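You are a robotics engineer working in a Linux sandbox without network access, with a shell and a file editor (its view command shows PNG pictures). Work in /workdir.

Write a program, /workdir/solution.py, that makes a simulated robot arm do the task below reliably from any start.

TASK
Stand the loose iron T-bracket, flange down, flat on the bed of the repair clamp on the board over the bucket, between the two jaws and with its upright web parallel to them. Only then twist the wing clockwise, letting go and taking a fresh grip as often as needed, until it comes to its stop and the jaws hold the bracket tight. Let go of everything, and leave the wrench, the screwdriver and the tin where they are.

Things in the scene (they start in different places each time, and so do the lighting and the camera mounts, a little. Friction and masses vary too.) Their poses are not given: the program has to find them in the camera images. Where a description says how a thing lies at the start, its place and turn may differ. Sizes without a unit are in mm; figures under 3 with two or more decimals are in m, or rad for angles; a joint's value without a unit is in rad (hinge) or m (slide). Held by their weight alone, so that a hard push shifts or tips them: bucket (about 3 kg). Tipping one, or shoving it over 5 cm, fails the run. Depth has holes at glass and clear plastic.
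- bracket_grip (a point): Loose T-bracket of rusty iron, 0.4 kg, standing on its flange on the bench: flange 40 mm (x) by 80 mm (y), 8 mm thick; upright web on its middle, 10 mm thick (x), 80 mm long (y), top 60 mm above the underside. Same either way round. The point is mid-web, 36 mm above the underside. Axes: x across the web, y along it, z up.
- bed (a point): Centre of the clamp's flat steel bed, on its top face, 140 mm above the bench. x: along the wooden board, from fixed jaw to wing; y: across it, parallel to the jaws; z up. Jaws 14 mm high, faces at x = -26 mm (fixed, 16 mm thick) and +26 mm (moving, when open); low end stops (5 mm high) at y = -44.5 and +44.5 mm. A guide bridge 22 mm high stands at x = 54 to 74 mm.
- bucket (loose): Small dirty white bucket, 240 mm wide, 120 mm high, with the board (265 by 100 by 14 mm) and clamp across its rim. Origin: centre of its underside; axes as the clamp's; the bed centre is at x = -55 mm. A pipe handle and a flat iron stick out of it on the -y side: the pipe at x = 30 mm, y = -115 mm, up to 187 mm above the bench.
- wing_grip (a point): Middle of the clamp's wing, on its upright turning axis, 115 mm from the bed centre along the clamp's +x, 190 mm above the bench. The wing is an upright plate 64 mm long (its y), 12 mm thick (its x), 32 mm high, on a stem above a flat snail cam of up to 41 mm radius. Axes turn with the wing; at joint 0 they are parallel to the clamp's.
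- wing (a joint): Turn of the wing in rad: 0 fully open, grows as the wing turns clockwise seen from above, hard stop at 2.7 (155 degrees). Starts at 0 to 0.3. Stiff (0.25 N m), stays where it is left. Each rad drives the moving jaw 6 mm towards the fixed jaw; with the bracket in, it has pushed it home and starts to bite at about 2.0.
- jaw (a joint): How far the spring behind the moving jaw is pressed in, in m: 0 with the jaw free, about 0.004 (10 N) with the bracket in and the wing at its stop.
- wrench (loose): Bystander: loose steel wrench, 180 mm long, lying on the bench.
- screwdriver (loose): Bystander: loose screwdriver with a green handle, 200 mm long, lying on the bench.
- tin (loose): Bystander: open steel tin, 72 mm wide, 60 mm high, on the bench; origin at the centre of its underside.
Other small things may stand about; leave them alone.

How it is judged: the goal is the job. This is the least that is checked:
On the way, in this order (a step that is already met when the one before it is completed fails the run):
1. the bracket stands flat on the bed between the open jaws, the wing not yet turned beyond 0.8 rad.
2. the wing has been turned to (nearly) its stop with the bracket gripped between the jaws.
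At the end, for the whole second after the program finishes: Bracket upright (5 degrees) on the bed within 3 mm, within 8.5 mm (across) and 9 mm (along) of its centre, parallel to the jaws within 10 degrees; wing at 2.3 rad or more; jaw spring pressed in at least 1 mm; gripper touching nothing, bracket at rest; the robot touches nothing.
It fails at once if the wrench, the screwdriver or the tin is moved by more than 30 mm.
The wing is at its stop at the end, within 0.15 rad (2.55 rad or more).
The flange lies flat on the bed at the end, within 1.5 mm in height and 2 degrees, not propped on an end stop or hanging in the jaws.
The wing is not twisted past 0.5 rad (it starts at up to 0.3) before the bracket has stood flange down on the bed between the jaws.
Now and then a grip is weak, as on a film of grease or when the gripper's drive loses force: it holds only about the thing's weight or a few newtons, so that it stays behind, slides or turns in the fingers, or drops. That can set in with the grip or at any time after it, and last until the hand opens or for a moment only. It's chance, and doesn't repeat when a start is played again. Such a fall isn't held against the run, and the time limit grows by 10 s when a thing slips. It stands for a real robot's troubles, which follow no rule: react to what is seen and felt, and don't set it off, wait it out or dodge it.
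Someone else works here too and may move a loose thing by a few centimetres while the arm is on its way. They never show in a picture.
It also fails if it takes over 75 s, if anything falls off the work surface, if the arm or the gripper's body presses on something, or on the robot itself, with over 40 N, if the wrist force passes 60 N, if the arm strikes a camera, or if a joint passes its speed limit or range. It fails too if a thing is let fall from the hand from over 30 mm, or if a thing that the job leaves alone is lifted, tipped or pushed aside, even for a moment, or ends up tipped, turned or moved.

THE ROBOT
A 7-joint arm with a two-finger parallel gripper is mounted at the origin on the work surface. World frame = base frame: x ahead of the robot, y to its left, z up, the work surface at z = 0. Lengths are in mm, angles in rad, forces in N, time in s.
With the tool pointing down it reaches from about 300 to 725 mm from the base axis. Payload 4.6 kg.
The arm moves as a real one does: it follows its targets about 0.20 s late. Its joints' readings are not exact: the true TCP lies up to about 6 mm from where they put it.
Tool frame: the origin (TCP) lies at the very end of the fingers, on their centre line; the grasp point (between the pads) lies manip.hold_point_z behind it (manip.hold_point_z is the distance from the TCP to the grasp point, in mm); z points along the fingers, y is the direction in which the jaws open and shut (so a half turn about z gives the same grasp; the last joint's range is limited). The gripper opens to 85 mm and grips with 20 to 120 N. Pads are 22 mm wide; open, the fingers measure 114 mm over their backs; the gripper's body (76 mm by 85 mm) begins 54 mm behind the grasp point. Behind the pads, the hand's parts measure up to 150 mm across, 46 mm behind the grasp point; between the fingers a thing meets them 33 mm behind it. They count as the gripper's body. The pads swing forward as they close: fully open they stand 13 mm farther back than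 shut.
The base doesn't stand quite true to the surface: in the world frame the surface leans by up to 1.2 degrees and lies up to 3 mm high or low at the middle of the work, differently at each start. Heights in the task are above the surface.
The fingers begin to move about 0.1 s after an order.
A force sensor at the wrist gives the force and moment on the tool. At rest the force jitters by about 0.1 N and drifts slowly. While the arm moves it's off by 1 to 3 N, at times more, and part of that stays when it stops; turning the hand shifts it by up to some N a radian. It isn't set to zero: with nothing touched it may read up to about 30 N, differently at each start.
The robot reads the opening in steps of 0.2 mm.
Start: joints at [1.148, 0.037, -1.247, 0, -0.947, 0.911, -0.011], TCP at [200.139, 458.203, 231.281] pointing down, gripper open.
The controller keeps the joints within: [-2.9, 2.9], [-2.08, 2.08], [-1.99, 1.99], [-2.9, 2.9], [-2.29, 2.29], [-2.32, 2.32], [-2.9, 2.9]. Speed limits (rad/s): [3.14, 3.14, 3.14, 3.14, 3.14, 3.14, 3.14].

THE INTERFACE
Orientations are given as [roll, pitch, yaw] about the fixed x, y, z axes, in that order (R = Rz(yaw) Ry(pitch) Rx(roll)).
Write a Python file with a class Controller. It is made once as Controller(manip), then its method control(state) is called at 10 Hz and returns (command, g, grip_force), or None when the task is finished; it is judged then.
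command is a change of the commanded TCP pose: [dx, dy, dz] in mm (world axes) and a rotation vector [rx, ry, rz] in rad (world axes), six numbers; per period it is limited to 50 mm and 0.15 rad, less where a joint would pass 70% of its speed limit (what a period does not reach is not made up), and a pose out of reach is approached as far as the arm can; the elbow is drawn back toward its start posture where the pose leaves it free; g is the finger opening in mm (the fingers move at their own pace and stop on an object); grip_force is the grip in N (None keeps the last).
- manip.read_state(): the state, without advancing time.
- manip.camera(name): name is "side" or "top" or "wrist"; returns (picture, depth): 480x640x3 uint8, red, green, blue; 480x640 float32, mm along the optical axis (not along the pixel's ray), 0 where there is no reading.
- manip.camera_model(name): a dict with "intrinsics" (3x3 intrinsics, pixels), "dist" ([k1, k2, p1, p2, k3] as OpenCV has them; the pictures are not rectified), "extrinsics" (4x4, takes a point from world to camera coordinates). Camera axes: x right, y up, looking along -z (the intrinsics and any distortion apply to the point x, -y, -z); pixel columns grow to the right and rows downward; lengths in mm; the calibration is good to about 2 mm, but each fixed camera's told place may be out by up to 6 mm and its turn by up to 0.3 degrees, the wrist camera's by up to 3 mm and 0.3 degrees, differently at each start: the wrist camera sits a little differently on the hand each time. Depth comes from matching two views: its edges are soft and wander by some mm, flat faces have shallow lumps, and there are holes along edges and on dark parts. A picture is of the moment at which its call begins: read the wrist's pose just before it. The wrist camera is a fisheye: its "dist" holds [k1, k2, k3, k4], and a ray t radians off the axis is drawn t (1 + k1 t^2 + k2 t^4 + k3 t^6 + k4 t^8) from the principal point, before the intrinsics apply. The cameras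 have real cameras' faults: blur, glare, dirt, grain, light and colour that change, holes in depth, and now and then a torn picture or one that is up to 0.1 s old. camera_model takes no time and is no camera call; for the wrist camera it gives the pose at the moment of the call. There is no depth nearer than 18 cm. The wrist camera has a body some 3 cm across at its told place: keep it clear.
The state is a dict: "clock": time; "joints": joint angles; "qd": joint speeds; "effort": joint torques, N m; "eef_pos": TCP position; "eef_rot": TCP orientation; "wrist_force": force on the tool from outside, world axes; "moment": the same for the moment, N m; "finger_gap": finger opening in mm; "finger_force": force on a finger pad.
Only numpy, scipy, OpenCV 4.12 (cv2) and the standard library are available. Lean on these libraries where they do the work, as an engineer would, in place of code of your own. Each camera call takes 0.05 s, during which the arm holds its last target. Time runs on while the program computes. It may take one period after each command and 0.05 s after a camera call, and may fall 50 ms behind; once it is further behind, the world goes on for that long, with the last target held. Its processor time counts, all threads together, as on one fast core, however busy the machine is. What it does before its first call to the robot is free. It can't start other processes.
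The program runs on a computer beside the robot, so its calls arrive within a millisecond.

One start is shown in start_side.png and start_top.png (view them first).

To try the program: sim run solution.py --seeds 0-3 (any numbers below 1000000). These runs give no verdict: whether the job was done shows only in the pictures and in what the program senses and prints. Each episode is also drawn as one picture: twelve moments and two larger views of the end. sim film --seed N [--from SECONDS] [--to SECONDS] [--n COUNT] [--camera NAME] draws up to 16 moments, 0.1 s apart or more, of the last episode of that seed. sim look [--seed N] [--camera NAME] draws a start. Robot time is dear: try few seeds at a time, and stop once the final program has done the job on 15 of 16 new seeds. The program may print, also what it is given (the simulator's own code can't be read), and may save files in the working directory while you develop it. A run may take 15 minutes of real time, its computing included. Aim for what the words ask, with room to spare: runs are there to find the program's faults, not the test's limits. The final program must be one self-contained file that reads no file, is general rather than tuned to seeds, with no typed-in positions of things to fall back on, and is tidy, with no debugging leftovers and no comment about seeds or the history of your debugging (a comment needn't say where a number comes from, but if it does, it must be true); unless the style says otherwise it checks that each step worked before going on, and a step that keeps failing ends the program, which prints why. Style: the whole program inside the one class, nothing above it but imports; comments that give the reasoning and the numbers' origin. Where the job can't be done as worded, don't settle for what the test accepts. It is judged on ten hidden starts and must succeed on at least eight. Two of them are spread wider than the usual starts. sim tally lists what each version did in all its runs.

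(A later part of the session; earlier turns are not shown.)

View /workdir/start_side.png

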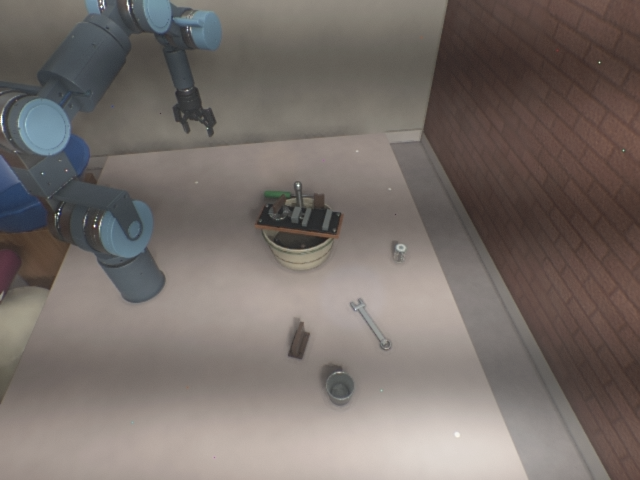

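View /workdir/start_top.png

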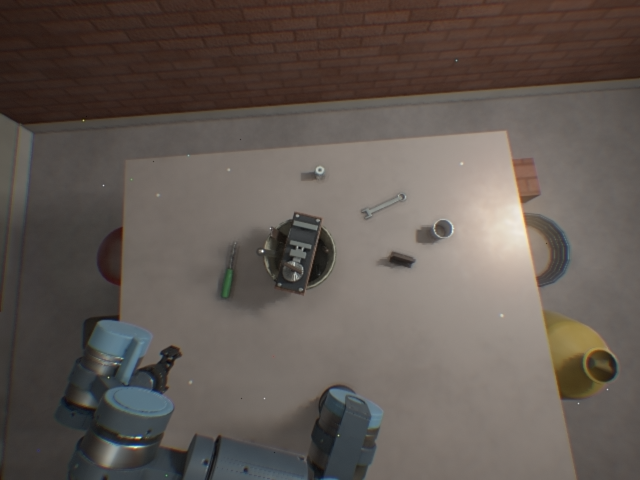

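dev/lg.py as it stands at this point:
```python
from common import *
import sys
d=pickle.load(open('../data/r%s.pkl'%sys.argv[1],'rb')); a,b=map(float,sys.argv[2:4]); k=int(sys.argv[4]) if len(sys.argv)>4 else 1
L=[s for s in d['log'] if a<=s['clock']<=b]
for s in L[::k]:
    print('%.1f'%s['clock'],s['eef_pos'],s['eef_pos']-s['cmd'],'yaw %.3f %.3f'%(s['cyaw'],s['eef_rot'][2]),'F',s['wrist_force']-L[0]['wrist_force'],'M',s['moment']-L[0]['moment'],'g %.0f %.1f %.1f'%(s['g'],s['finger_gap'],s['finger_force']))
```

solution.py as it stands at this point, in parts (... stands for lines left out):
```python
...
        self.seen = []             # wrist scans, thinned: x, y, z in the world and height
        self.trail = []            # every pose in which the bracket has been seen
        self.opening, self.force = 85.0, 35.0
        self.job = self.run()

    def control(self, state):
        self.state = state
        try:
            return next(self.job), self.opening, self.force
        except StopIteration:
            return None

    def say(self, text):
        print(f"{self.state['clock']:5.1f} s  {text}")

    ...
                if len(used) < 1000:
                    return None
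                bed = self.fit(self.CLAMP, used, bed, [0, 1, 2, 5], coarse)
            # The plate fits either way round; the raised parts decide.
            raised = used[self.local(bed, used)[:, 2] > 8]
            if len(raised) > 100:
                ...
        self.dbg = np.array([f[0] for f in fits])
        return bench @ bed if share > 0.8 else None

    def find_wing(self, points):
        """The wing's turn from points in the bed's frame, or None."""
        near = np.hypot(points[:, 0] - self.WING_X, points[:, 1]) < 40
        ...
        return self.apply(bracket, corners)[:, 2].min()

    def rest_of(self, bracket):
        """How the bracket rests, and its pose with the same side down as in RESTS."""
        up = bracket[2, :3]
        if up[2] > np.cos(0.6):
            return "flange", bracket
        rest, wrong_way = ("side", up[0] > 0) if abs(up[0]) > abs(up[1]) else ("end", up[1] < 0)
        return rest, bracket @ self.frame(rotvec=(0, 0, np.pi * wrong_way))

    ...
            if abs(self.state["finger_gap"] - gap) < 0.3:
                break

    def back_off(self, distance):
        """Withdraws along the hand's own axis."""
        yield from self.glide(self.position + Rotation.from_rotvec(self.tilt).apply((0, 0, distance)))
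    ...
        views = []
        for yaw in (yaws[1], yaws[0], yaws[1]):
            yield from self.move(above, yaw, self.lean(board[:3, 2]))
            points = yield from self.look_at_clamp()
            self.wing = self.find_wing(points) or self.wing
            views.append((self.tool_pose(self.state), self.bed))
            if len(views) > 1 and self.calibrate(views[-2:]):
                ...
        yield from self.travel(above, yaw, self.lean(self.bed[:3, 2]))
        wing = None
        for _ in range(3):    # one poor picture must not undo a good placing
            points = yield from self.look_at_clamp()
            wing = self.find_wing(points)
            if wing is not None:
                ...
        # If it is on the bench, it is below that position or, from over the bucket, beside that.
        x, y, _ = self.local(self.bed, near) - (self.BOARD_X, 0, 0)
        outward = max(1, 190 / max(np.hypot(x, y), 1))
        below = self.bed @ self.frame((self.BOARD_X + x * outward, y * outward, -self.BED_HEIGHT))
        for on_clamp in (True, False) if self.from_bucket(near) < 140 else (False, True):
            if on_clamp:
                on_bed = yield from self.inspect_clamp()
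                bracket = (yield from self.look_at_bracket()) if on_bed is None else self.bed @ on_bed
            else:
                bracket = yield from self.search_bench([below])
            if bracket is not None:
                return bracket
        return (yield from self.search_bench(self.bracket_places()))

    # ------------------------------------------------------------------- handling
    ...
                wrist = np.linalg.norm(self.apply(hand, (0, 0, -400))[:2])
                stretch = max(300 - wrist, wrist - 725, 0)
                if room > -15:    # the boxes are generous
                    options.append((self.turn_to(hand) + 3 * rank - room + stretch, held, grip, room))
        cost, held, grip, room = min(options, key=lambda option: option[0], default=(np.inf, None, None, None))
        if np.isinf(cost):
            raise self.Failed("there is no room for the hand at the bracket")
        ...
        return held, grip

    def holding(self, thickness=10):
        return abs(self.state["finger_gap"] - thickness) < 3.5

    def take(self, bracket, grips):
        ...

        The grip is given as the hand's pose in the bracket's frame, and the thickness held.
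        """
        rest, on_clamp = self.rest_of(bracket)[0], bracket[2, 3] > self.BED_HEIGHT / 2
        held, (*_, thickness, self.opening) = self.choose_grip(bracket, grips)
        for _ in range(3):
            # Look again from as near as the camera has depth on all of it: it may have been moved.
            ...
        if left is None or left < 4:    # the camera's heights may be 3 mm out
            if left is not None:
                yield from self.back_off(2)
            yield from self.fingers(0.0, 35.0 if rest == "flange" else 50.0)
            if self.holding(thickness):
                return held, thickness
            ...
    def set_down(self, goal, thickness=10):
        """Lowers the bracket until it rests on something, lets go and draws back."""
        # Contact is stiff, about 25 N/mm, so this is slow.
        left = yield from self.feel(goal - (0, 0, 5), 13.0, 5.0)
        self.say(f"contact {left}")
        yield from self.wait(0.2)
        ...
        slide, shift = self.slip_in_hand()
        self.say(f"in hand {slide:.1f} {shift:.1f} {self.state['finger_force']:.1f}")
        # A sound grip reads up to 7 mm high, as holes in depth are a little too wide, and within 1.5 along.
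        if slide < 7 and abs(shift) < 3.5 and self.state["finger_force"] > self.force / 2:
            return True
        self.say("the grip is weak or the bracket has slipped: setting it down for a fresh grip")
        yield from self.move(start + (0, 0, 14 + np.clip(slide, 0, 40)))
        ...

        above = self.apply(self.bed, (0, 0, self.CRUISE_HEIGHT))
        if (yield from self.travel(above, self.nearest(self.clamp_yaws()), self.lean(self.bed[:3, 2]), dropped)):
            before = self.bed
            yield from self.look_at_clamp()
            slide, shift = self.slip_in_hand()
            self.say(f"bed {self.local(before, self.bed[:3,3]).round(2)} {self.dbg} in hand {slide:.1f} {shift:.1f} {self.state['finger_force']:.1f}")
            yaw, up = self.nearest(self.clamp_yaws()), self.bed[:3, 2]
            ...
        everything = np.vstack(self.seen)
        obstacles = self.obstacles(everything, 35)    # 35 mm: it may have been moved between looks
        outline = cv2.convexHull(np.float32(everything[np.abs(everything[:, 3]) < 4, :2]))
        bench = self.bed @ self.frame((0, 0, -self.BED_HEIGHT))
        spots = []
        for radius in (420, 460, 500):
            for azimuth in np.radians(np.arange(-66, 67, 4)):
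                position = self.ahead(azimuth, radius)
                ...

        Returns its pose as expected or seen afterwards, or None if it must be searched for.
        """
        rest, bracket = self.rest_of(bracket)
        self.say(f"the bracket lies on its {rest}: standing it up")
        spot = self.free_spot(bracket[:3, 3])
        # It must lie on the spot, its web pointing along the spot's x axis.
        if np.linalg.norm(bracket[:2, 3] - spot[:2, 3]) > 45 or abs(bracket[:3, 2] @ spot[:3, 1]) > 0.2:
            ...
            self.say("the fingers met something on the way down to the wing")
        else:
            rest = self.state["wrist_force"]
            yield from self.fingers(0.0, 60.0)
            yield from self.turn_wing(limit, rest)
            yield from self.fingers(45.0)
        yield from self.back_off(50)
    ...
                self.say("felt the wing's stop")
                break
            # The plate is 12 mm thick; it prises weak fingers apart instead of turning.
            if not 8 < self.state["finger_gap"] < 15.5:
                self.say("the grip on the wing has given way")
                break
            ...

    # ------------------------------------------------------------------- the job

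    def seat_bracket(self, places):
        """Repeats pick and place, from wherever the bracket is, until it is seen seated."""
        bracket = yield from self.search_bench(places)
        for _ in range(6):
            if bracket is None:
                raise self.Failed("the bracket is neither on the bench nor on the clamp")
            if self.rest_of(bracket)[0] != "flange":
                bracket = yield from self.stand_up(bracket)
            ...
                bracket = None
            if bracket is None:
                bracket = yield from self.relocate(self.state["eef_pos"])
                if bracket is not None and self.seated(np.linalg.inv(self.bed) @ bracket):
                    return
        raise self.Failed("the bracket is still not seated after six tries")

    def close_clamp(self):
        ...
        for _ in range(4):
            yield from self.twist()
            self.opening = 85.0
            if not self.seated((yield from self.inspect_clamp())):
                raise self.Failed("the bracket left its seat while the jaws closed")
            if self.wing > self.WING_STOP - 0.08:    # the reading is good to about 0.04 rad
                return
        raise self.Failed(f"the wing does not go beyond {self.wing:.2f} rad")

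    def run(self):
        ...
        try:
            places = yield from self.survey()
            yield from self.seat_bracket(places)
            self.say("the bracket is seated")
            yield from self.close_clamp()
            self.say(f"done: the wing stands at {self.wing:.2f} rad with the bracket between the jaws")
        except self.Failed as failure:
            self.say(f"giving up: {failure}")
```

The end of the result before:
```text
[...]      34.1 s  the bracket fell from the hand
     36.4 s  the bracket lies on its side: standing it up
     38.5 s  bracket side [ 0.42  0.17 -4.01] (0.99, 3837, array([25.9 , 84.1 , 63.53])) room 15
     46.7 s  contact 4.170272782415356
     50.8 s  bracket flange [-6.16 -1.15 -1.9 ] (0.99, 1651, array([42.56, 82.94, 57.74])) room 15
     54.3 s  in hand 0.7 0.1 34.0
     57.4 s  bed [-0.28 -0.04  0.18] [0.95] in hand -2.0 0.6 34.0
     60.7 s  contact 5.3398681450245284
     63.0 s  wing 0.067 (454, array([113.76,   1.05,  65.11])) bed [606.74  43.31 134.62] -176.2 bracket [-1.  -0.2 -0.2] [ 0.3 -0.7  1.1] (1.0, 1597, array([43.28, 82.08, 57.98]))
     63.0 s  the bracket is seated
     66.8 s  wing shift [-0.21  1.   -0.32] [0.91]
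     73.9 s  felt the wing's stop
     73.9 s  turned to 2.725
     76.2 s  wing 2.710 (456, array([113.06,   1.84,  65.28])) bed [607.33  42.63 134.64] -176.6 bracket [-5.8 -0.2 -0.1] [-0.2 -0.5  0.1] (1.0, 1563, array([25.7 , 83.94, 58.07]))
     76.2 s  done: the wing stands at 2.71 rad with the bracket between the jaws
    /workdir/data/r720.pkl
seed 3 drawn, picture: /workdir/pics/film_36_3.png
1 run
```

```bash
cd /workdir/dev; python3 lg.py 720 31.8 34.3; echo; python3 lg.py 720 40.8 43
```

```text
31.9 [ 323.23 -269.98    2.61] [-1.79 -1.96  2.96] yaw -2.296 -2.295 F [0. 0. 0.] M [0. 0. 0.] g 85 84.9 0.0
32.0 [ 324.25 -268.86    1.15] [-1.78 -1.98  2.96] yaw -2.296 -2.295 F [-0.04 -0.19  0.36] M [-0.    0.01  0.  ] g 85 84.9 0.0
32.1 [ 325.27 -267.73   -0.31] [-1.78 -1.98  2.97] yaw -2.296 -2.295 F [-0.11 -0.14  0.37] M [-0.    0.01  0.  ] g 85 84.9 0.0
32.2 [ 326.28 -266.58   -1.77] [-1.78 -1.96  2.97] yaw -2.296 -2.295 F [-0.37 -0.27  0.49] M [-0.01  0.   -0.  ] g 85 84.9 0.0
32.3 [ 327.29 -265.47   -3.23] [-1.79 -1.98  2.97] yaw -2.296 -2.295 F [ 0.04 -0.19  0.47] M [-0.01  0.01 -0.01] g 85 84.9 0.0
32.4 [ 328.26 -264.37   -4.63] [-0.81 -0.88  1.58] yaw -2.296 -2.295 F [-0.63 -0.49  0.46] M [-0.    0.   -0.01] g 85 84.9 0.0
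32.5 [ 328.84 -263.69   -5.43] [-0.23 -0.21  0.78] yaw -2.296 -2.295 F [-0.17 -0.5   0.6 ] M [-0.01  0.   -0.  ] g 85 84.9 0.0
32.6 [ 329.03 -263.48   -5.76] [-0.05  0.01  0.45] yaw -2.296 -2.295 F [-0.04 -0.52  0.49] M [ 0. -0. -0.] g 85 84.9 0.0
32.7 [ 329.12 -263.42   -5.87] [0.04 0.06 0.34] yaw -2.296 -2.295 F [-0.   -0.32  0.45] M [ 0.  0. -0.] g 0 84.9 0.0
32.8 [ 329.51 -263.23   -5.51] [0.43 0.25 0.69] yaw -2.296 -2.294 F [-2.33  0.5   8.48] M [ 0.89 -0.24  0.27] g 0 78.7 57.6
32.9 [ 329.55 -263.24   -5.49] [0.48 0.24 0.72] yaw -2.296 -2.294 F [-1.92 -0.19  8.2 ] M [ 0.77 -0.32  0.14] g 0 78.7 57.7
33.0 [ 329.57 -263.34   -5.68] [0.5  0.14 0.52] yaw -2.296 -2.294 F [-0.48 -0.28  0.85] M [0.14 0.04 0.07] g 0 79.5 23.3
33.1 [ 329.58 -263.36   -5.74] [0.5  0.12 0.47] yaw -2.296 -2.295 F [0.59 0.24 0.76] M [ 0.09 -0.11 -0.05] g 0 79.5 17.5
33.2 [ 329.58 -263.34   -5.73] [ 0.51  0.14 -3.92] yaw -2.296 -2.295 F [0.49 0.39 0.39] M [ 0.07 -0.04 -0.02] g 0 79.5 17.4
33.3 [ 329.61 -263.94   -4.36] [  0.54  -0.46 -13.16] yaw -2.296 -2.294 F [ 0.25 -0.48 -1.25] M [-0.14  0.11 -0.03] g 0 79.5 16.9
33.4 [ 329.47 -262.77    1.83] [  0.39   0.71 -17.57] yaw -2.296 -2.295 F [ 0.13 -0.48 -1.13] M [-0.13  0.04 -0.02] g 0 79.5 15.6
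33.5 [ 329.26 -262.72   10.69] [  0.19   0.76 -13.11] yaw -2.296 -2.295 F [-0.06  0.05  0.17] M [-0.02  0.07  0.03] g 0 79.5 10.8
33.6 [ 329.09 -263.08   17.81] [ 0.11  0.51 -5.99] yaw -2.296 -2.294 F [ 0.49 -0.23 -0.25] M [-0.06  0.09  0.03] g 0 79.1 16.3
33.7 [ 329.27 -263.73   21.83] [ 0.58  0.15 -1.98] yaw -2.296 -2.294 F [ 0.31  0.59 -1.49] M [-0.07  0.11  0.02] g 0 78.6 17.3
33.8 [ 329.25 -264.22   23.82] [ 1.02  0.15 -0.01] yaw -2.296 -2.295 F [ 0.62  0.14 -0.59] M [-0.04  0.01 -0.01] g 0 77.6 17.3
33.9 [ 328.72 -264.42   24.01] [1.12 0.63 0.16] yaw -2.297 -2.295 F [ 0.03  0.09 -0.9 ] M [-0.1   0.01 -0.04] g 0 77.1 17.4
34.0 [ 328.16 -264.57   24.03] [1.37 1.33 0.14] yaw -2.297 -2.296 F [ 0.42 -0.07 -0.8 ] M [-0.08 -0.   -0.03] g 0 76.6 17.4
34.1 [ 327.56 -264.99   24.05] [1.73 1.92 0.12] yaw -2.297 -2.296 F [ 0.79 -0.58 -0.9 ] M [-0.04 -0.01 -0.03] g 0 75.8 17.4
34.2 [ 326.7  -266.07   24.54] [ 0.87  0.85 -4.75] yaw -2.297 -2.297 F [ 0.77 -1.03  0.46] M [ 0.01 -0.13 -0.06] g 0 68.0 0.2
34.3 [ 325.51 -266.57   27.11] [ -0.33   0.34 -16.82] yaw -2.297 -2.295 F [ 0.24 -0.31 -0.86] M [ 0.02 -0.07 -0.02] g 0 53.3 0.1

40.8 [ 312.15 -256.37    2.62] [-1.86 -1.89  2.97] yaw -2.334 -2.331 F [0. 0. 0.] M [0. 0. 0.] g 85 84.9 0.0
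40.9 [ 313.19 -255.27    1.15] [-1.88 -1.88  2.95] yaw -2.334 -2.331 F [ 0.2  -0.08 -0.44] M [ 0.02 -0.01  0.01] g 85 84.9 0.0
41.0 [ 314.26 -254.18   -0.32] [-1.86 -1.89  2.95] yaw -2.334 -2.331 F [-0.37 -0.53 -0.58] M [ 0.02 -0.01  0.01] g 85 84.9 0.0
41.1 [ 315.32 -253.09   -1.77] [-1.87 -1.89  2.97] yaw -2.334 -2.331 F [-0.23 -0.34 -0.09] M [0. 0. 0.] g 85 84.9 0.0
41.2 [ 316.38 -251.98   -3.23] [-1.87 -1.87  2.97] yaw -2.334 -2.331 F [-0.13 -0.39 -0.16] M [0.   0.   0.01] g 85 84.9 0.0
41.3 [ 317.39 -250.96   -4.63] [-0.86 -0.85  1.57] yaw -2.334 -2.331 F [-0.11 -0.86 -0.3 ] M [0.01 0.   0.01] g 85 84.9 0.0
41.4 [ 317.99 -250.3    -5.42] [-0.25 -0.19  0.78] yaw -2.334 -2.331 F [-0.28 -0.58 -0.6 ] M [ 0.01 -0.01  0.02] g 85 84.9 0.0
41.5 [ 318.21 -250.07   -5.75] [-0.03  0.04  0.44] yaw -2.334 -2.331 F [-0.32 -0.21 -0.76] M [ 0.01 -0.    0.02] g 85 84.9 0.0
41.6 [ 318.27 -250.01   -5.88] [0.03 0.1  0.31] yaw -2.334 -2.331 F [-0.28 -0.32 -0.48] M [ 0.01 -0.    0.  ] g 0 84.9 0.0
41.7 [ 318.68 -249.8    -5.5 ] [0.43 0.31 0.69] yaw -2.334 -2.331 F [-2.81  0.26  7.03] M [ 0.77 -0.35  0.28] g 0 78.7 57.7
41.8 [ 318.74 -249.82   -5.48] [0.49 0.29 0.71] yaw -2.334 -2.331 F [-1.45 -0.39  6.59] M [ 0.62 -0.49  0.09] g 0 78.7 57.9
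41.9 [ 318.73 -249.81   -5.48] [0.48 0.3  0.72] yaw -2.334 -2.331 F [-1.42 -0.3   6.7 ] M [ 0.61 -0.48  0.09] g 0 78.7 57.9
42.0 [ 318.72 -249.84   -5.47] [ 0.48  0.27 -3.67] yaw -2.334 -2.331 F [-1.38  0.32  5.28] M [ 0.6  -0.36  0.15] g 0 78.7 58.3
42.1 [ 318.85 -250.56   -4.21] [  0.6   -0.45 -13.01] yaw -2.334 -2.331 F [-0.15 -0.35 -4.41] M [-0.28  0.26  0.01] g 0 78.6 60.7
42.2 [ 318.85 -249.53    1.84] [  0.6    0.58 -17.57] yaw -2.334 -2.332 F [-0.19  0.32 -4.09] M [-0.23  0.25  0.03] g 0 78.6 60.7
42.3 [ 318.7  -249.4    10.73] [  0.45   0.7  -13.07] yaw -2.334 -2.331 F [-0.59 -0.17 -3.44] M [-0.23  0.22  0.01] g 0 78.6 60.7
42.4 [ 318.56 -249.81   17.91] [ 0.37  0.45 -5.9 ] yaw -2.334 -2.331 F [-0.06 -0.47 -3.23] M [-0.21  0.23  0.02] g 0 78.6 60.7
42.5 [ 318.55 -250.36   21.82] [ 0.52  0.34 -2.  ] yaw -2.334 -2.331 F [-0.34 -0.45 -3.25] M [-0.24  0.23  0.02] g 0 78.6 60.7
42.6 [ 318.28 -250.96   23.66] [ 0.5   0.49 -0.18] yaw -2.334 -2.331 F [-0.49 -0.2  -3.17] M [-0.23  0.23  0.  ] g 0 78.6 60.6
42.7 [ 318.   -251.29   23.95] [0.58 1.19 0.09] yaw -2.334 -2.332 F [ 0.01 -0.09 -3.85] M [-0.22  0.21  0.01] g 0 78.6 60.6
42.8 [ 317.73 -251.72   23.99] [0.76 2.05 0.09] yaw -2.334 -2.333 F [-0.13 -0.66 -4.07] M [-0.19  0.2   0.01] g 0 78.6 60.7
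42.9 [ 317.4 -252.5   24. ] [0.97 2.81 0.07] yaw -2.335 -2.333 F [-0.44  0.18 -3.6 ] M [-0.17  0.17  0.02] g 0 78.6 60.7
```

```bash
cd /workdir; python3 - <<'E'
import re
s=open('solution.py').read()
def rep(a,b):
    global s
    assert s.count(a)==1,a
    s=s.replace(a,b)
def between(a,b,new):
    global s
    i=s.index(a); j=s.index(b,i); s=s[:i]+new+s[j:]
# debugging out
s=''.join(l for l in s.splitlines(True) if not re.search(r'self\.dbg|say\(f"(in hand|contact|turned to|mount|wing shift)',l))
rep('''            before = self.bed
            yield from self.look_at_clamp()
            slide''','''            yield from self.look_at_clamp()
            slide''')
rep("left = yield from self.feel(goal - (0, 0, 5), 13.0, 5.0)","yield from self.feel(goal - (0, 0, 5), 13.0, 5.0)")
rep("options.append((self.turn_to(hand) + 3 * rank - room + stretch, held, grip, room))","options.append((self.turn_to(hand) + 3 * rank - room + stretch, held, grip))")
rep("cost, held, grip, room = min(options, key=lambda option: option[0], default=(np.inf, None, None, None))","cost, held, grip = min(options, key=lambda option: option[0], default=(np.inf, None, None))")
# clamp acceptance
between("            # The plate fits either way","    def find_wing",'''            # The plate fits either way round; the raised parts decide. About 0.95 of their points
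            # fit the right way and 0.65 the wrong way, fewer if the bracket leans on them.
            raised = used[self.local(bed, used)[:, 2] > 8]
            if len(raised) > 100 and self.share(self.CLAMP, used, bed) > 0.7:
                fits.append((self.share(self.CLAMP, raised, bed), bed))
        share, bed = max(fits, key=lambda fit: fit[0], default=(0, None))
        return bench @ bed if share > (0.8 if self.bed is None else 0.35) else None

''')
between('''        """How the bracket rests''',"        rest, wrong_way",'''        """How the bracket rests, and the pose to plan a grip on: the same side down as in RESTS."""
        up = bracket[2, :3]
        if up[2] > np.cos(0.6):
            if abs(up[0]) > 0.1:
                # It leans sideways, on a jaw for one. An upright hand, 5 mm higher to miss the
                # flange's raised edge, turns it upright about the web's middle as it closes.
                bracket = bracket @ self.frame((0, 0, 40), (0, np.arcsin(up[0]), 0)) @ self.frame((0, 0, -35))
            return "flange", bracket
''')
rep('''        rest, on_clamp = self.rest_of(bracket)[0], bracket[2, 3] > self.BED_HEIGHT / 2
''','''        rest, bracket = self.rest_of(bracket)
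        on_clamp = bracket[2, 3] > self.BED_HEIGHT / 2
''')
# grip reflex
rep('''        self.job = self.run()
''','''        self.firmest = 0.0         # the greatest pad force of the present grip
        self.job = self.run()
''')
rep('''        self.state = state
        try:
''','''        self.state = state
        self.watch_grip()
        try:
''')
rep('''    def say(self, text):''','''    def watch_grip(self):
        """Squeezes harder as soon as a grip that was firm is felt to slacken."""
        felt = self.state["finger_force"]
        self.firmest = max(self.firmest, felt) if self.opening == 0 else 0.0
        if self.firmest > 20 and felt < self.firmest / 2 and self.force < 100:
            self.say("the grip slackens: squeezing harder")
            self.force = 100.0

    def say(self, text):''')
rep('''    def back_off(self''','''    def shut(self, force):
        """Closes the fingers, and a second time if the grip feels weak."""
        opening = self.opening
        yield from self.fingers(0.0, force)
        if self.state["finger_gap"] > 3 and not self.firm():
            self.say("the grip is weak: taking a fresh one")
            yield from self.fingers(opening)
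            yield from self.fingers(0.0, force)

    def firm(self):
        return self.state["finger_force"] > self.force / 2

    def back_off(self''')
rep('yield from self.fingers(0.0, 35.0 if rest == "flange" else 50.0)','''# 35 N holds the 4 N bracket easily; the grips on a fallen one are on less of the pads.
            yield from self.shut(35.0 if rest == "flange" else 50.0)''')
rep("            yield from self.fingers(0.0, 60.0)\n","            yield from self.shut(60.0)    # on 22 mm pads, about 1.3 N m before they are prised apart\n")
rep('and self.state["finger_force"] > self.force / 2:\n            return True','and self.firm():\n            return True')
rep('- thickness) < 3.5','- thickness) < 4.5    # the pads give by up to 2 mm or so')
rep("if not 8 < self.state","if not 7 < self.state")
rep('''-self.BED_HEIGHT))
        for on_clamp''','''-self.BED_HEIGHT))
        below[:3, :3] = (Rotation.from_rotvec(self.lean(below[:3, 2]))    # no need to turn the hand
                         * Rotation.from_euler("z", self.yaw - np.pi / 2)).as_matrix()
        for on_clamp''')
rep('''        bracket = yield from self.search_bench(places)
''','''        bracket = yield from self.search_bench(places)
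        if bracket is None:    # the arm may have hidden it at the start
            bracket = yield from self.search_bench(self.bracket_places())
''')
rep('''                if bracket is not None and self.seated(np.linalg.inv(self.bed) @ bracket):
                    return
''','''                on_bed = None if bracket is None else np.linalg.inv(self.bed) @ bracket
                if self.seated(on_bed):
                    self.say(f"the bracket is seated: {self.describe(on_bed)}")
                    return
''')
rep('''            self.say("the bracket is seated")
''','')
between("            if not self.seated((yield from self.inspect_clamp())):","        raise self.Failed(f\"the wing does",'''            on_bed = yield from self.inspect_clamp()
            if not self.seated(on_bed):
                raise self.Failed("the bracket left its seat while the jaws closed")
            if self.wing > self.WING_STOP - 0.08:    # the reading is good to about 0.03 rad
                self.say(f"done: {self.describe(on_bed)}")
                return
''')
rep('''            self.say(f"done: the wing stands at {self.wing:.2f} rad with the bracket between the jaws")
''','')
rep('''    def seat_bracket(''','''    def describe(self, on_bed):
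        x, y, z = on_bed[:3, 3]
        lean = np.degrees(np.linalg.norm(self.lean(on_bed[:3, 2])))
        return f"bracket at x {x:.1f}, y {y:.1f}, z {z:.1f} mm, leaning {lean:.1f} degrees; wing at {self.wing:.2f} rad"

    def seat_bracket(''')
open('solution.py','w').write(s)
E
cat -n solution.py | sed -n '1,110p;400,900p'; awk 'length>120' solution.py; sim run dev/f_mis.py --seeds 6-7
```

```text
     1	import cv2
     2	import numpy as np
     3	from scipy.optimize import least_squares
     4	from scipy.spatial.transform import Rotation
     5	
     6	
     7	class Controller:
     8	    """Stands the T-bracket on the clamp's bed, then twists the wing to its stop.
     9	
    10	    The fixed cameras only say roughly where things are. Every pose that the hand acts on comes
    11	    from fitting a model made of boxes to the wrist camera's depth shortly before, so that the
    12	    arm's own position error and anything moved meanwhile drop out. The job is written as nested
    13	    generators which yield one command per period. Units: mm, rad, N, N m, s.
    14	    """
    15	
    16	    class Failed(Exception):
    17	        """A step that cannot be completed; the message says why."""
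    18	
    19	    # Boxes are rows of [x0, x1, y0, y1, z0, z1].
    20	    # Flange and web, as the task gives them; the origin is the middle of the underside.
    21	    BRACKET = np.array([[-20, 20, -40, 40, 0, 8], [-5, 5, -40, 40, 0, 60]], float)
    22	    # The clamp's fixed parts in the bed's frame. Sizes the task does not give were read off
    23	    # the wrist camera's height maps.
    24	    CLAMP = np.array([[-77.5, 187.5, -50, 50, -20, -6],    # board
    25	                      [-71, 181, -46, 46, -20, 0],         # steel plate
    26	                      [-42, -26, -41, 41, -6, 14],         # fixed jaw
    27	                      [54, 74, -26, 26, -6, 22],           # guide bridge
    28	                      [-18, 18, 44.5, 49, -6, 5],          # end stops
    29	                      [-18, 18, -49, -44.5, -6, 5]], float)
    30	    BED_HEIGHT = 140.0    # above the bench
    31	    BOARD_X = 55.0        # centre of board and bucket, in the bed's frame
    32	    WING_X = 115.0        # the wing's axis, in the bed's frame
    33	    WING_TOP = 66.0       # above the bed
    34	    WING_STOP = 2.7
    35	    JAW_RATE = 6.0        # mm of jaw travel per rad of the wing
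    36	    WRIST_RANGE = 2.75    # the last joint's 2.9, less a margin
    37	    # TCP above the bracket's underside: 12 mm over the flange, and the web's top stays 12 mm
    38	    # short of the palm.
    39	    GRIP_HEIGHT = 20.0
    40	    # TCP above the bed for a look: the camera, 141 mm higher still, then has depth on the
    41	    # wing's top with some 35 mm to spare.
    42	    LOOK_HEIGHT = 140.0
    43	    # TCP above the bed in transit: a held bracket passes 26 mm over the wing, the highest thing.
    44	    CRUISE_HEIGHT = 112.0
    45	    # The ways the bracket can rest, as turns from upright. On its side it lies on a flange edge
    46	    # and the web's top: 90 degrees and atan(15 / 52) more.
    47	    RESTS = {"flange": (0, 0, 0), "side": (0, 1.85, 0), "end": (np.pi / 2, 0, 0)}
    48	    # Grips in the bracket's frame: TCP, direction of the fingers, direction in which they shut,
    49	    # thickness held, opening on the way in. At 80 mm the pads end 11 mm short of the TCP.
    50	    WEB_GRIP = ((0, 0, GRIP_HEIGHT), (0, 0, -1), (1, 0, 0), 10, 55)
    51	    # From above, to move a fallen bracket. On its side there are two, crosswise to each other,
    52	    # so that one of them has room beside the bucket: the flange's raised edge, or both ends.
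    53	    CARRY_GRIPS = {"side": [((-9, 0, 4), (1, 0, 0), (0, 0, 1), 8, 30),
    54	                            ((19, 0, 28), (0.961, 0, 0.277), (0, 1, 0), 80, 85)],
    55	                   "end": [((0, 10, 34), (0, -1, 0), (1, 0, 0), 10, 40)]}
    56	    # Slanted, to stand it up, with the pads 4 mm or more off the bench: the hand leans 45 degrees one way before
    57	    # and as far the other way after, which keeps the camera off the bench. With each, the turn
    58	    # from upright at which the bracket is let go; it tips back only beyond 0.72 rad.
    59	    RIGHTING_GRIPS = {"side": (((16, 0, 4), (0.875, 0, -0.485), (0, 1, 0), 80, 85), (0, 0.27, 0)),
    60	                      "end": (((0, 8, 26), (0, -0.707, -0.707), (1, 0, 0), 10, 40), (0, 0, 0))}
    61	    DT = 0.1
    62	
    63	    def __init__(self, manip):
    64	        self.manip = manip
    65	        self.rays = {}             # per camera: each pixel's ray, at unit depth
    66	        self.mount = np.eye(4)     # correction of the wrist camera's told place, in the tool frame
    67	        self.bed = None            # the bed's pose in the world
    68	        self.wing = 0.0            # the wing's turn as last seen
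    69	        self.seen = []             # wrist scans, thinned: x, y, z in the world and height
    70	        self.trail = []            # every pose in which the bracket has been seen
    71	        self.opening, self.force = 85.0, 35.0
    72	        self.firmest = 0.0         # the greatest pad force of the present grip
    73	        self.job = self.run()
    74	
    75	    def control(self, state):
    76	        self.state = state
    77	        self.watch_grip()
    78	        try:
    79	            return next(self.job), self.opening, self.force
    80	        except StopIteration:
    81	            return None
    82	
    83	    def watch_grip(self):
    84	        """Squeezes harder as soon as a grip that was firm is felt to slacken."""
    85	        felt = self.state["finger_force"]
    86	        self.firmest = max(self.firmest, felt) if self.opening == 0 else 0.0
    87	        if self.firmest > 20 and felt < self.firmest / 2 and self.force < 100:
    88	            self.say("the grip slackens: squeezing harder")
    89	            self.force = 100.0
    90	
    91	    def say(self, text):
    92	        print(f"{self.state['clock']:5.1f} s  {text}")
    93	
    94	    # ------------------------------------------------------------------ geometry
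    95	
    96	    @staticmethod
    97	    def frame(position=(0, 0, 0), rotvec=(0, 0, 0)):
    98	        pose = np.eye(4)
    99	        pose[:3, :3] = Rotation.from_rotvec(rotvec).as_matrix()
   100	        pose[:3, 3] = position
   101	        return pose
   102	
   103	    @staticmethod
   104	    def apply(pose, points):
   105	        return np.asarray(points, float) @ pose[:3, :3].T + pose[:3, 3]
   106	
   107	    @staticmethod
   108	    def local(pose, points):
   109	        return (np.asarray(points, float) - pose[:3, 3]) @ pose[:3, :3]
   110	
   400	        """
   401	        to_tool = np.linalg.inv(self.tool_pose(self.manip.read_state()))
   402	        camera, rays, depth = self.picture("wrist")
   403	        camera = to_tool @ camera
   404	        blocked = (self.large_holes(depth) > 0) | ((depth > 0) & (depth < 205))
   405	        ahead = np.hypot(rays[..., 0], rays[..., 1]) < 0.6
   406	        rays, blocked = rays[ahead] @ camera[:3, :3].T, blocked[ahead]
   407	        # Where each ray meets the plane in which the flange's top should be.
   408	        gap = self.GRIP_HEIGHT - 8 - camera[2, 3]
   409	        x, y = (camera[:2, 3] + rays[:, :2] / rays[:, 2:] * gap).T
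   410	        width = 60 * blocked[(np.abs(x - 26) < 6) & (np.abs(y) < 30)].mean()
   411	        if width < 25:
   412	            return np.inf, 0.0
   413	        slide = gap * (40 / width - 1)
   414	        end = 20 + 40 * blocked[(np.abs(x - 40) < 20) & (np.abs(y) < 12)].mean()
   415	        # The camera looks at the end face, so the outline is the flange's lower edge.
   416	        return slide, camera[0, 3] + (end - camera[0, 3]) * (gap + slide + 8) / gap - 40
   417	
   418	    # -------------------------------------------------------------------- motion
   419	    # The commanded pose is kept as a position, a yaw about the hand's own axis (not wrapped,
   420	    # so that it tracks the last joint) and the tilt of that axis from the vertical.
   421	
   422	    @staticmethod
   423	    def orientation(yaw, tilt):
   424	        return Rotation.from_rotvec(tilt) * Rotation.from_euler("xz", [np.pi, yaw])
   425	
   426	    def split(self, hand):
   427	        """Position, yaw and tilt of a pose. The last joint is at 0 with the yaw pointing outward."""
   428	        tilt = self.lean(-hand[:3, 2])
   429	        yaw = self.heading(Rotation.from_rotvec(-tilt).apply(hand[:3, 0]))
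   430	        return hand[:3, 3], self.wrap(yaw, self.heading(hand[:3, 3]) - np.pi, 2 * np.pi), tilt
   431	
   432	    def turn_to(self, hand):
   433	        """How far the hand must turn to reach a pose; infinite beyond the last joint's range."""
   434	        position, yaw, _ = self.split(hand)
   435	        return abs(yaw - self.yaw) if abs(yaw - self.heading(position)) <= self.WRIST_RANGE else np.inf
   436	
   437	    def sync(self):
   438	        """Takes the arm's present pose as the commanded one."""
   439	        self.position, self.yaw, self.tilt = self.split(self.tool_pose(self.state))
   440	
   441	    def step(self, position, yaw=None, tilt=None):
   442	        yaw = self.yaw if yaw is None else yaw
   443	        tilt = self.tilt if tilt is None else tilt
   444	        turn = self.orientation(yaw, tilt) * self.orientation(self.yaw, self.tilt).inv()
   445	        command = np.r_[position - self.position, turn.as_rotvec()]
   446	        self.position, self.yaw, self.tilt = position, yaw, tilt
   447	        return command
   448	
   449	    def wait(self, seconds):
   450	        for _ in range(round(seconds / self.DT)):
   451	            yield np.zeros(6)
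   452	
   453	    def glide(self, position, yaw=None, tilt=None, stop=None):
   454	        """A straight move with smooth ends. False if stop() cut it short."""
   455	        start = np.r_[self.position, self.yaw, self.tilt]
   456	        way = np.r_[position, self.yaw if yaw is None else yaw, self.tilt if tilt is None else tilt] - start
   457	        length, turn = np.linalg.norm(way[:3]), np.hypot(way[3], 1.4 * np.linalg.norm(way[4:]))
   458	        # Peaks of 400 mm/s and 1.45 rad/s stay inside a period's limits; about 0.12 g at most.
   459	        seconds = max(np.pi / 2 * length / 400, np.pi / 2 * turn / 1.45, np.sqrt(length / 250), 0.2)
   460	        count = int(np.ceil(seconds / self.DT))
   461	        for i in range(1, count + 1):
   462	            pose = start + way * (1 - np.cos(np.pi * i / count)) / 2
   463	            yield self.step(pose[:3], pose[3], pose[4:])
   464	            if stop and stop():
   465	                return False
   466	        return True
   467	
   468	    def move(self, position, yaw=None, tilt=None, stop=None):
   469	        """A glide that ends at rest on its goal, making up what the controller left out."""
   470	        for _ in range(3):
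   471	            if not (yield from self.glide(position, yaw, tilt, stop)):
   472	                return False
   473	            yaw, tilt = self.yaw, self.tilt
   474	            yield from self.wait(0.2)
   475	            for _ in range(8):
   476	                before = self.state["eef_pos"]
   477	                yield from self.wait(0.1)
   478	                if np.linalg.norm(self.state["eef_pos"] - before) < 0.7 and abs(self.state["qd"][6]) < 0.03:
   479	                    break
   480	            tool = self.tool_pose(self.state)
   481	            turn = Rotation.from_matrix(tool[:3, :3]) * self.orientation(yaw, tilt).inv()
   482	            if np.linalg.norm(tool[:3, 3] - position) < 2 and turn.magnitude() < 0.01:
   483	                return True
   484	            self.sync()
   485	        raise self.Failed(f"the arm cannot reach {np.round(position)}")
   486	
   487	    def travel(self, position, yaw, tilt, stop=None, higher=0):
   488	        """A move that goes over the top of everything, unless it is a short one with room."""
   489	        cruise = self.apply(self.bed, (self.WING_X, 0, self.CRUISE_HEIGHT + higher))[2]
   490	        swings_by_bucket = abs(yaw - self.yaw) > 0.8 and self.from_bucket(position) < 300
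   491	        if np.linalg.norm(position[:2] - self.position[:2]) > 110 or swings_by_bucket:
   492	            if self.position[2] < cruise - 10:
   493	                if not (yield from self.glide(np.r_[self.position[:2], cruise], stop=stop)):
   494	                    return False
   495	            if position[2] < cruise - 10:
   496	                if not (yield from self.glide(np.r_[position[:2], cruise], yaw, tilt, stop)):
   497	                    return False
   498	        return (yield from self.move(position, yaw, tilt, stop))
   499	
   500	    def from_bucket(self, points):
   501	        """Distance from the bucket's axis. The board's corners are 142 mm out."""
   502	        return np.linalg.norm(self.local(self.bed, points)[..., :2] - (self.BOARD_X, 0), axis=-1)
   503	
   504	    def feel(self, goal, speed, threshold):
   505	        """Advances steadily until something pushes back. Returns the way then left, else None."""
   506	        rest = self.state["wrist_force"]
   507	        way = goal - self.position
   508	        direction = way / np.linalg.norm(way)
   509	        count = int(np.ceil(np.linalg.norm(way) / speed / self.DT))
   510	        for i in range(count + 3):    # three more periods, for the arm to catch up
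   511	            yield self.step(self.position + way / count * (i < count))
   512	            if (rest - self.state["wrist_force"]) @ direction > threshold:
   513	                here = self.state["eef_pos"]
   514	                # The target runs 0.2 s ahead of the arm: take that lead back.
   515	                yield self.step(self.position - direction * ((self.position - here) @ direction))
   516	                return (goal - here) @ direction
   517	        return None
   518	
   519	    def fingers(self, opening, force=None):
   520	        """Opens or shuts the fingers and waits until they have stopped."""
   521	        self.opening, self.force = opening, force or self.force
   522	        yield from self.wait(0.3)
   523	        for _ in range(15):
   524	            gap = self.state["finger_gap"]
   525	            yield from self.wait(0.1)
   526	            if abs(self.state["finger_gap"] - gap) < 0.3:
   527	                break
   528	
   529	    def shut(self, force):
   530	        """Closes the fingers, and a second time if the grip feels weak."""
   531	        opening = self.opening
   532	        yield from self.fingers(0.0, force)
   533	        if self.state["finger_gap"] > 3 and not self.firm():
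   534	            self.say("the grip is weak: taking a fresh one")
   535	            yield from self.fingers(opening)
   536	            yield from self.fingers(0.0, force)
   537	
   538	    def firm(self):
   539	        return self.state["finger_force"] > self.force / 2
   540	
   541	    def back_off(self, distance):
   542	        """Withdraws along the hand's own axis."""
   543	        yield from self.glide(self.position + Rotation.from_rotvec(self.tilt).apply((0, 0, distance)))
   544	
   545	    def yaws(self, position, direction, tilt):
   546	        """The hand's yaws, within the last joint's range, that lay its x axis along a line."""
< truncated lines 258-414 >
...me singly.
   704	        _, cell, count = np.unique(np.floor(points[:, :3] / 12) @ (1, 1e3, 1e6), return_inverse=True, return_counts=True)
   705	        return points[count[cell] >= 4]
   706	
   707	    def clearance(self, hand, opening, obstacles):
   708	        """Room around the hand on its way in along its axis, counted up to 15 mm."""
   709	        fingers, linkage = opening / 2 + 15, 63 + opening / 7    # 57 and 75 mm when fully open
   710	        swept = np.array([[-11, 11, -fingers, fingers, -400, -13],
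   711	                          [-20, 20, -linkage, linkage, -400, -50],
   712	                          [-40, 40, -43, 43, -400, -72],     # body
   713	                          [58, 94, -16, 20, -400, -122]])    # camera
   714	        room = np.sort(self.distance(swept, self.local(hand, obstacles[:, :3])))
   715	        return min(room[4], 15) if len(room) > 4 else 15
   716	
   717	    def choose_grip(self, bracket, grips):
   718	        """Of the grips, each either way round, the one with most room and then least turning."""
   719	        # The latest scan, and the bucket from all of them: from near by it has no depth.
   720	        earlier = np.vstack(self.seen)
   721	        obstacles = self.obstacles(np.vstack([self.seen[-1], earlier[self.from_bucket(earlier[:, :3]) < 150]]), 12)
   722	        options = []
   723	        for rank, grip in enumerate(grips):
   724	            tcp, along, across, _, opening = grip
   725	            for sign in (1, -1):
   726	                held = self.frame(tcp, Rotation.align_vectors([along, sign * np.array(across)],
   727	                                                              [(0, 0, 1), (0, 1, 0)])[0].as_rotvec())
   728	                hand = bracket @ held
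   729	                room = self.clearance(hand, opening, obstacles)
   730	                # A leaning hand moves the wrist, some 400 mm behind the TCP; keep that in reach.
   731	                wrist = np.linalg.norm(self.apply(hand, (0, 0, -400))[:2])
   732	                stretch = max(300 - wrist, wrist - 725, 0)
   733	                if room > -15:    # the boxes are generous
   734	                    options.append((self.turn_to(hand) + 3 * rank - room + stretch, held, grip))
   735	        cost, held, grip = min(options, key=lambda option: option[0], default=(np.inf, None, None))
   736	        if np.isinf(cost):
   737	            raise self.Failed("there is no room for the hand at the bracket")
   738	        return held, grip
   739	
   740	    def holding(self, thickness=10):
   741	        return abs(self.state["finger_gap"] - thickness) < 4.5    # the pads give by up to 2 mm or so
   742	
   743	    def take(self, bracket, grips):
   744	        """Closes the fingers on the bracket. Returns the grip, or None with the hand drawn back.
   745	
   746	        The grip is given as the hand's pose in the bracket's frame, and the thickness held.
   747	        """
   748	        rest, bracket = self.rest_of(bracket)
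   749	        on_clamp = bracket[2, 3] > self.BED_HEIGHT / 2
   750	        held, (*_, thickness, self.opening) = self.choose_grip(bracket, grips)
   751	        for _ in range(3):
   752	            # Look again from as near as the camera has depth on all of it: it may have been moved.
   753	            yield from self.travel(*self.split(bracket @ held @ self.frame((0, 0, -85))))
   754	            seen = yield from self.look_at_bracket(on_clamp)
   755	            if seen is None or self.rest_of(seen)[0] != rest:
   756	                return None
   757	            bracket = self.rest_of(seen)[1]
   758	            held, (*_, thickness, self.opening) = self.choose_grip(bracket, grips)
   759	            hand = bracket @ held
   760	            if np.linalg.norm(self.local(hand, self.position)[:2]) < 8 and self.turn_to(hand) < 0.2:
   761	                break
   762	        else:
   763	            return None
   764	        if thickness > 50:    # only 2.5 mm to spare on each side: line up at rest, go in slowly
   765	            yield from self.move(*self.split(hand @ self.frame((0, 0, -38))))
   766	        else:
   767	            yield from self.glide(*self.split(hand @ self.frame((0, 0, -48))))
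   768	        left = yield from self.feel(hand[:3, 3], 22.0 if thickness > 50 else 45.0, 8.0)
   769	        if left is None or left < 4:    # the camera's heights may be 3 mm out
   770	            if left is not None:
   771	                yield from self.back_off(2)
   772	            # 35 N holds the 4 N bracket easily; the grips on a fallen one are on less of the pads.
   773	            yield from self.shut(35.0 if rest == "flange" else 50.0)
   774	            if self.holding(thickness):
   775	                return held, thickness
   776	            self.say(f"the fingers closed to {self.state['finger_gap']:.0f} mm, not to {thickness}")
   777	            yield from self.fingers(85.0 if thickness > 50 else 40.0)
   778	        else:
   779	            self.say("the fingers met something on the way to the bracket")
   780	        yield from self.back_off(70)
   781	        return None
   782	
   783	    def set_down(self, goal, thickness=10):
   784	        """Lowers the bracket until it rests on something, lets go and draws back."""
   785	        # Contact is stiff, about 25 N/mm, so this is slow.
   786	        yield from self.feel(goal - (0, 0, 5), 13.0, 5.0)
   787	        yield from self.wait(0.2)
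   788	        yield from self.fingers(min(thickness + 35.0, 85.0))
   789	        yield from self.back_off(60)
   790	
   791	    def pick(self, bracket):
   792	        """Takes the standing bracket by its web and lifts it. True if it came along firmly."""
   793	        if (yield from self.take(bracket, [self.WEB_GRIP])) is None:
   794	            return False
   795	        start = self.position
   796	        yield from self.move(start + (0, 0, 70))
   797	        if not self.holding():
   798	            self.say("the bracket stayed behind")
   799	            return False
   800	        slide, shift = self.slip_in_hand()
   801	        # A sound grip reads up to 7 mm high, as holes in depth are a little too wide, and within 1.5 along.
   802	        if slide < 7 and abs(shift) < 3.5 and self.firm():
   803	            return True
   804	        self.say("the grip is weak or the bracket has slipped: setting it down for a fresh grip")
   805	        yield from self.move(start + (0, 0, 14 + np.clip(slide, 0, 40)))
   806	        yield from self.set_down(start)
   807	        return False
   808	
   809	    def place(self):
   810	        """Carries the bracket to the bed and lets go of it there, unless it falls on the way."""
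   811	        def dropped():
   812	            return not self.holding()
   813	
   814	        above = self.apply(self.bed, (0, 0, self.CRUISE_HEIGHT))
   815	        if (yield from self.travel(above, self.nearest(self.clamp_yaws()), self.lean(self.bed[:3, 2]), dropped)):
   816	            yield from self.look_at_clamp()
   817	            slide, shift = self.slip_in_hand()
   818	            yaw, up = self.nearest(self.clamp_yaws()), self.bed[:3, 2]
   819	            # Aim at the middle of the gap, which the wing's first turn has narrowed a little.
   820	            goal = self.apply(self.bed, (-self.JAW_RATE * self.wing / 2, 0, self.GRIP_HEIGHT))
   821	            if abs(shift) > 2.5:
   822	                goal -= self.ahead(yaw, np.clip(shift, -10, 10))
   823	            # The slow part starts 10 mm over the jaws, however low the bracket hangs by now.
   824	            if (yield from self.move(goal + (24 + np.clip(slide, 0, 40)) * up, yaw, self.lean(up), dropped)):
   825	                yield from self.set_down(goal)
   826	                return
   827	        self.say("the bracket fell from the hand")
   828	
   829	    def free_spot(self, near):
   830	        """A frame on the bench with room for the hand to lean both ways along its x axis.
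   831	
   832	        That axis lies across the arm: in its own plane the arm can lean the hand 45 degrees
   833	        toward the base only beyond 600 mm, and away from it only within 470 mm.
   834	        """
   835	        everything = np.vstack(self.seen)
   836	        obstacles = self.obstacles(everything, 35)    # 35 mm: it may have been moved between looks
   837	        outline = cv2.convexHull(np.float32(everything[np.abs(everything[:, 3]) < 4, :2]))
   838	        bench = self.bed @ self.frame((0, 0, -self.BED_HEIGHT))
   839	        spots = []
   840	        for radius in (420, 460, 500):
   841	            for azimuth in np.radians(np.arange(-66, 67, 4)):
   842	                position = self.ahead(azimuth, radius)
   843	                position[2] -= self.local(bench, position)[2]
   844	                spot = self.frame(position, self.lean(bench[:3, 2])) @ self.frame(rotvec=(0, 0, azimuth + np.pi / 2))
   845	                x, y, _ = np.abs(self.local(spot, obstacles[:, :3])).T
   846	                # The leaning hand is lowest at its camera, up to 190 mm out, and rises beyond.
   847	                headroom = np.select([x < 90, x < 190], [0, 15], x - 130)
   848	                blocking = (obstacles[:, 3] > headroom) & (y < 100 + obstacles[:, 3] / 3)
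   849	                if blocking.sum() < 5 and cv2.pointPolygonTest(outline, tuple(position[:2]), True) > 70:
   850	                    spots.append(spot)
   851	        if not spots:
   852	            raise self.Failed("there is no free place to stand the fallen bracket up")
   853	        return min(spots, key=lambda spot: np.linalg.norm(spot[:2, 3] - near[:2]))
   854	
   855	    def resting(self, spot, turn):
   856	        """The bracket's pose when turned from upright and just touching the bench at a spot."""
   857	        pose = self.frame(rotvec=turn)
   858	        pose[:2, 3] = -self.apply(pose, (0, 0, 23))[:2]    # centre of mass over the spot
   859	        pose[2, 3] = -self.lowest(pose)
   860	        return spot @ pose
   861	
   862	    def stand_up(self, bracket):
   863	        """Moves a fallen bracket to a free spot and turns it onto its flange there.
   864	
   865	        Returns its pose as expected or seen afterwards, or None if it must be searched for.
   866	        """
   867	        rest, bracket = self.rest_of(bracket)
   868	        self.say(f"the bracket lies on its {rest}: standing it up")
   869	        spot = self.free_spot(bracket[:3, 3])
   870	        # It must lie on the spot, its web pointing along the spot's x axis.
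   871	        if np.linalg.norm(bracket[:2, 3] - spot[:2, 3]) > 45 or abs(bracket[:3, 2] @ spot[:3, 1]) > 0.2:
   872	            grip = yield from self.take(bracket, self.CARRY_GRIPS[rest])
   873	            if grip is None:
   874	                return None
   875	            held, thickness = grip
   876	            headings = (0, np.pi) if rest == "side" else (np.pi / 2, -np.pi / 2)
   877	            bracket = min((self.resting(spot @ self.frame(rotvec=(0, 0, heading)), self.RESTS[rest])
   878	                           for heading in headings), key=lambda pose: self.turn_to(pose @ held))
   879	            goal, yaw, tilt = self.split(bracket @ held)
   880	            yield from self.glide(self.position + (0, 0, 40))
   881	            # On end it hangs 30 mm lower than when it is held by the web.
   882	            if not (yield from self.travel(goal + (0, 0, 12), yaw, tilt, lambda: not self.holding(thickness), 30)):
   883	                self.say("the bracket fell from the hand")
   884	                return None
   885	            yield from self.set_down(goal, thickness)
   886	            self.trail.append(bracket)
   887	        slanted, release = self.RIGHTING_GRIPS[rest]
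   888	        grip = yield from self.take(bracket, [slanted])
   889	        if grip is None:
   890	            return None
   891	        held, thickness = grip
   892	        lying = spot[:3, :3].T @ self.rest_of(self.trail[-1])[1][:3, :3]
   893	        heading = self.heading((lying @ Rotation.from_rotvec(self.RESTS[rest]).as_matrix().T)[:, 0])
   894	        turned = spot @ self.frame(rotvec=(0, 0, heading))
   895	        goal, yaw, tilt = self.split(self.resting(turned, release) @ held)
   896	        # Lifted 30 mm, its corners swing clear of the bench.
   897	        yield from self.glide(self.position + (0, 0, 30))
   898	        yield from self.glide(goal + (0, 0, 30), yaw, tilt, lambda: not self.holding(thickness))
   899	        if not self.holding(thickness):
   900	            self.say("the bracket fell from the hand")
        _, cell, count = np.unique(np.floor(points[:, :3] / 12) @ (1, 1e3, 1e6), return_inverse=True, return_counts=True)
seed 6: stopped at 55.10 s: the program stopped with an error, or used up its computing time (55.1 s, 2.6 s of it while the program computed)
  peaks (forces smoothed over 0.04 s; joint_speed as a share of its limit): {'wrist_N': 23.56, 'joint_speed': 0.44}
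  printed:
    Traceback (most recent call last):
      File "/workdir/dev/f_mis.py", line 40, in control
        r=super().control(st)
      File "/workdir/dev/f_mis.py", line 21, in control
        if r is None: s.dump()
                      ~~~~~~^^
      File "/workdir/dev/f_mis.py", line 15, in dump
        pickle.dump(dict(log=s.log,views=s.spy.views,bed=s.bed,mount=s.mount),open(name,'wb')); print(name)
        ~~~~~~~~~~~^^^^^^^^^^^^^^^^^^^^^^^^^^^^^^^^^^^^^^^^^^^^^^^^^^^^^^^^^^^^^^^^^^^^^^^^^^^
    OSError: [Errno 27] File too large
    inject bed offset (-11, 0, 0)
     24.7 s  the fingers closed to 20 mm, not to 10
     30.9 s  the fingers closed to 19 mm, not to 10
     36.9 s  the fingers closed to 19 mm, not to 10
     43.1 s  the fingers closed to 18 mm, not to 10
     50.5 s  the grip is weak or the bracket has slipped: setting it down for a fresh grip
     54.8 s  giving up: the bracket is still not seated after six tries
seed 7: ran (66.63 s, 1.68 s of it while the program computed)
  peaks (forces smoothed over 0.04 s; joint_speed as a share of its limit): {'wrist_N': 24.39, 'joint_speed': 0.58}
  printed:
    inject slide 12.6917
     12.9 s  the grip slackens: squeezing harder
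     13.7 s  the grip is weak or the bracket has slipped: setting it down for a fresh grip
    inject bed offset (12, 0, 0)
     35.4 s  the fingers closed to 20 mm, not to 10
     41.6 s  the fingers closed to 19 mm, not to 10
     48.9 s  the grip is weak or the bracket has slipped: setting it down for a fresh grip
     54.6 s  the bracket is seated: bracket at x -6.1, y -0.2, z 0.0 mm, leaning 0.1 degrees; wing at 0.30 rad
     62.9 s  felt the wing's stop
     65.2 s  done: bracket at x -5.3, y -0.7, z 0.2 mm, leaning 0.4 degrees; wing at 2.70 rad
    /workdir/data/r426.pkl
seed 6 drawn, picture: /workdir/pics/film_38_6.png
seed 7 drawn, picture: /workdir/pics/film_38_7.png
2 run
```

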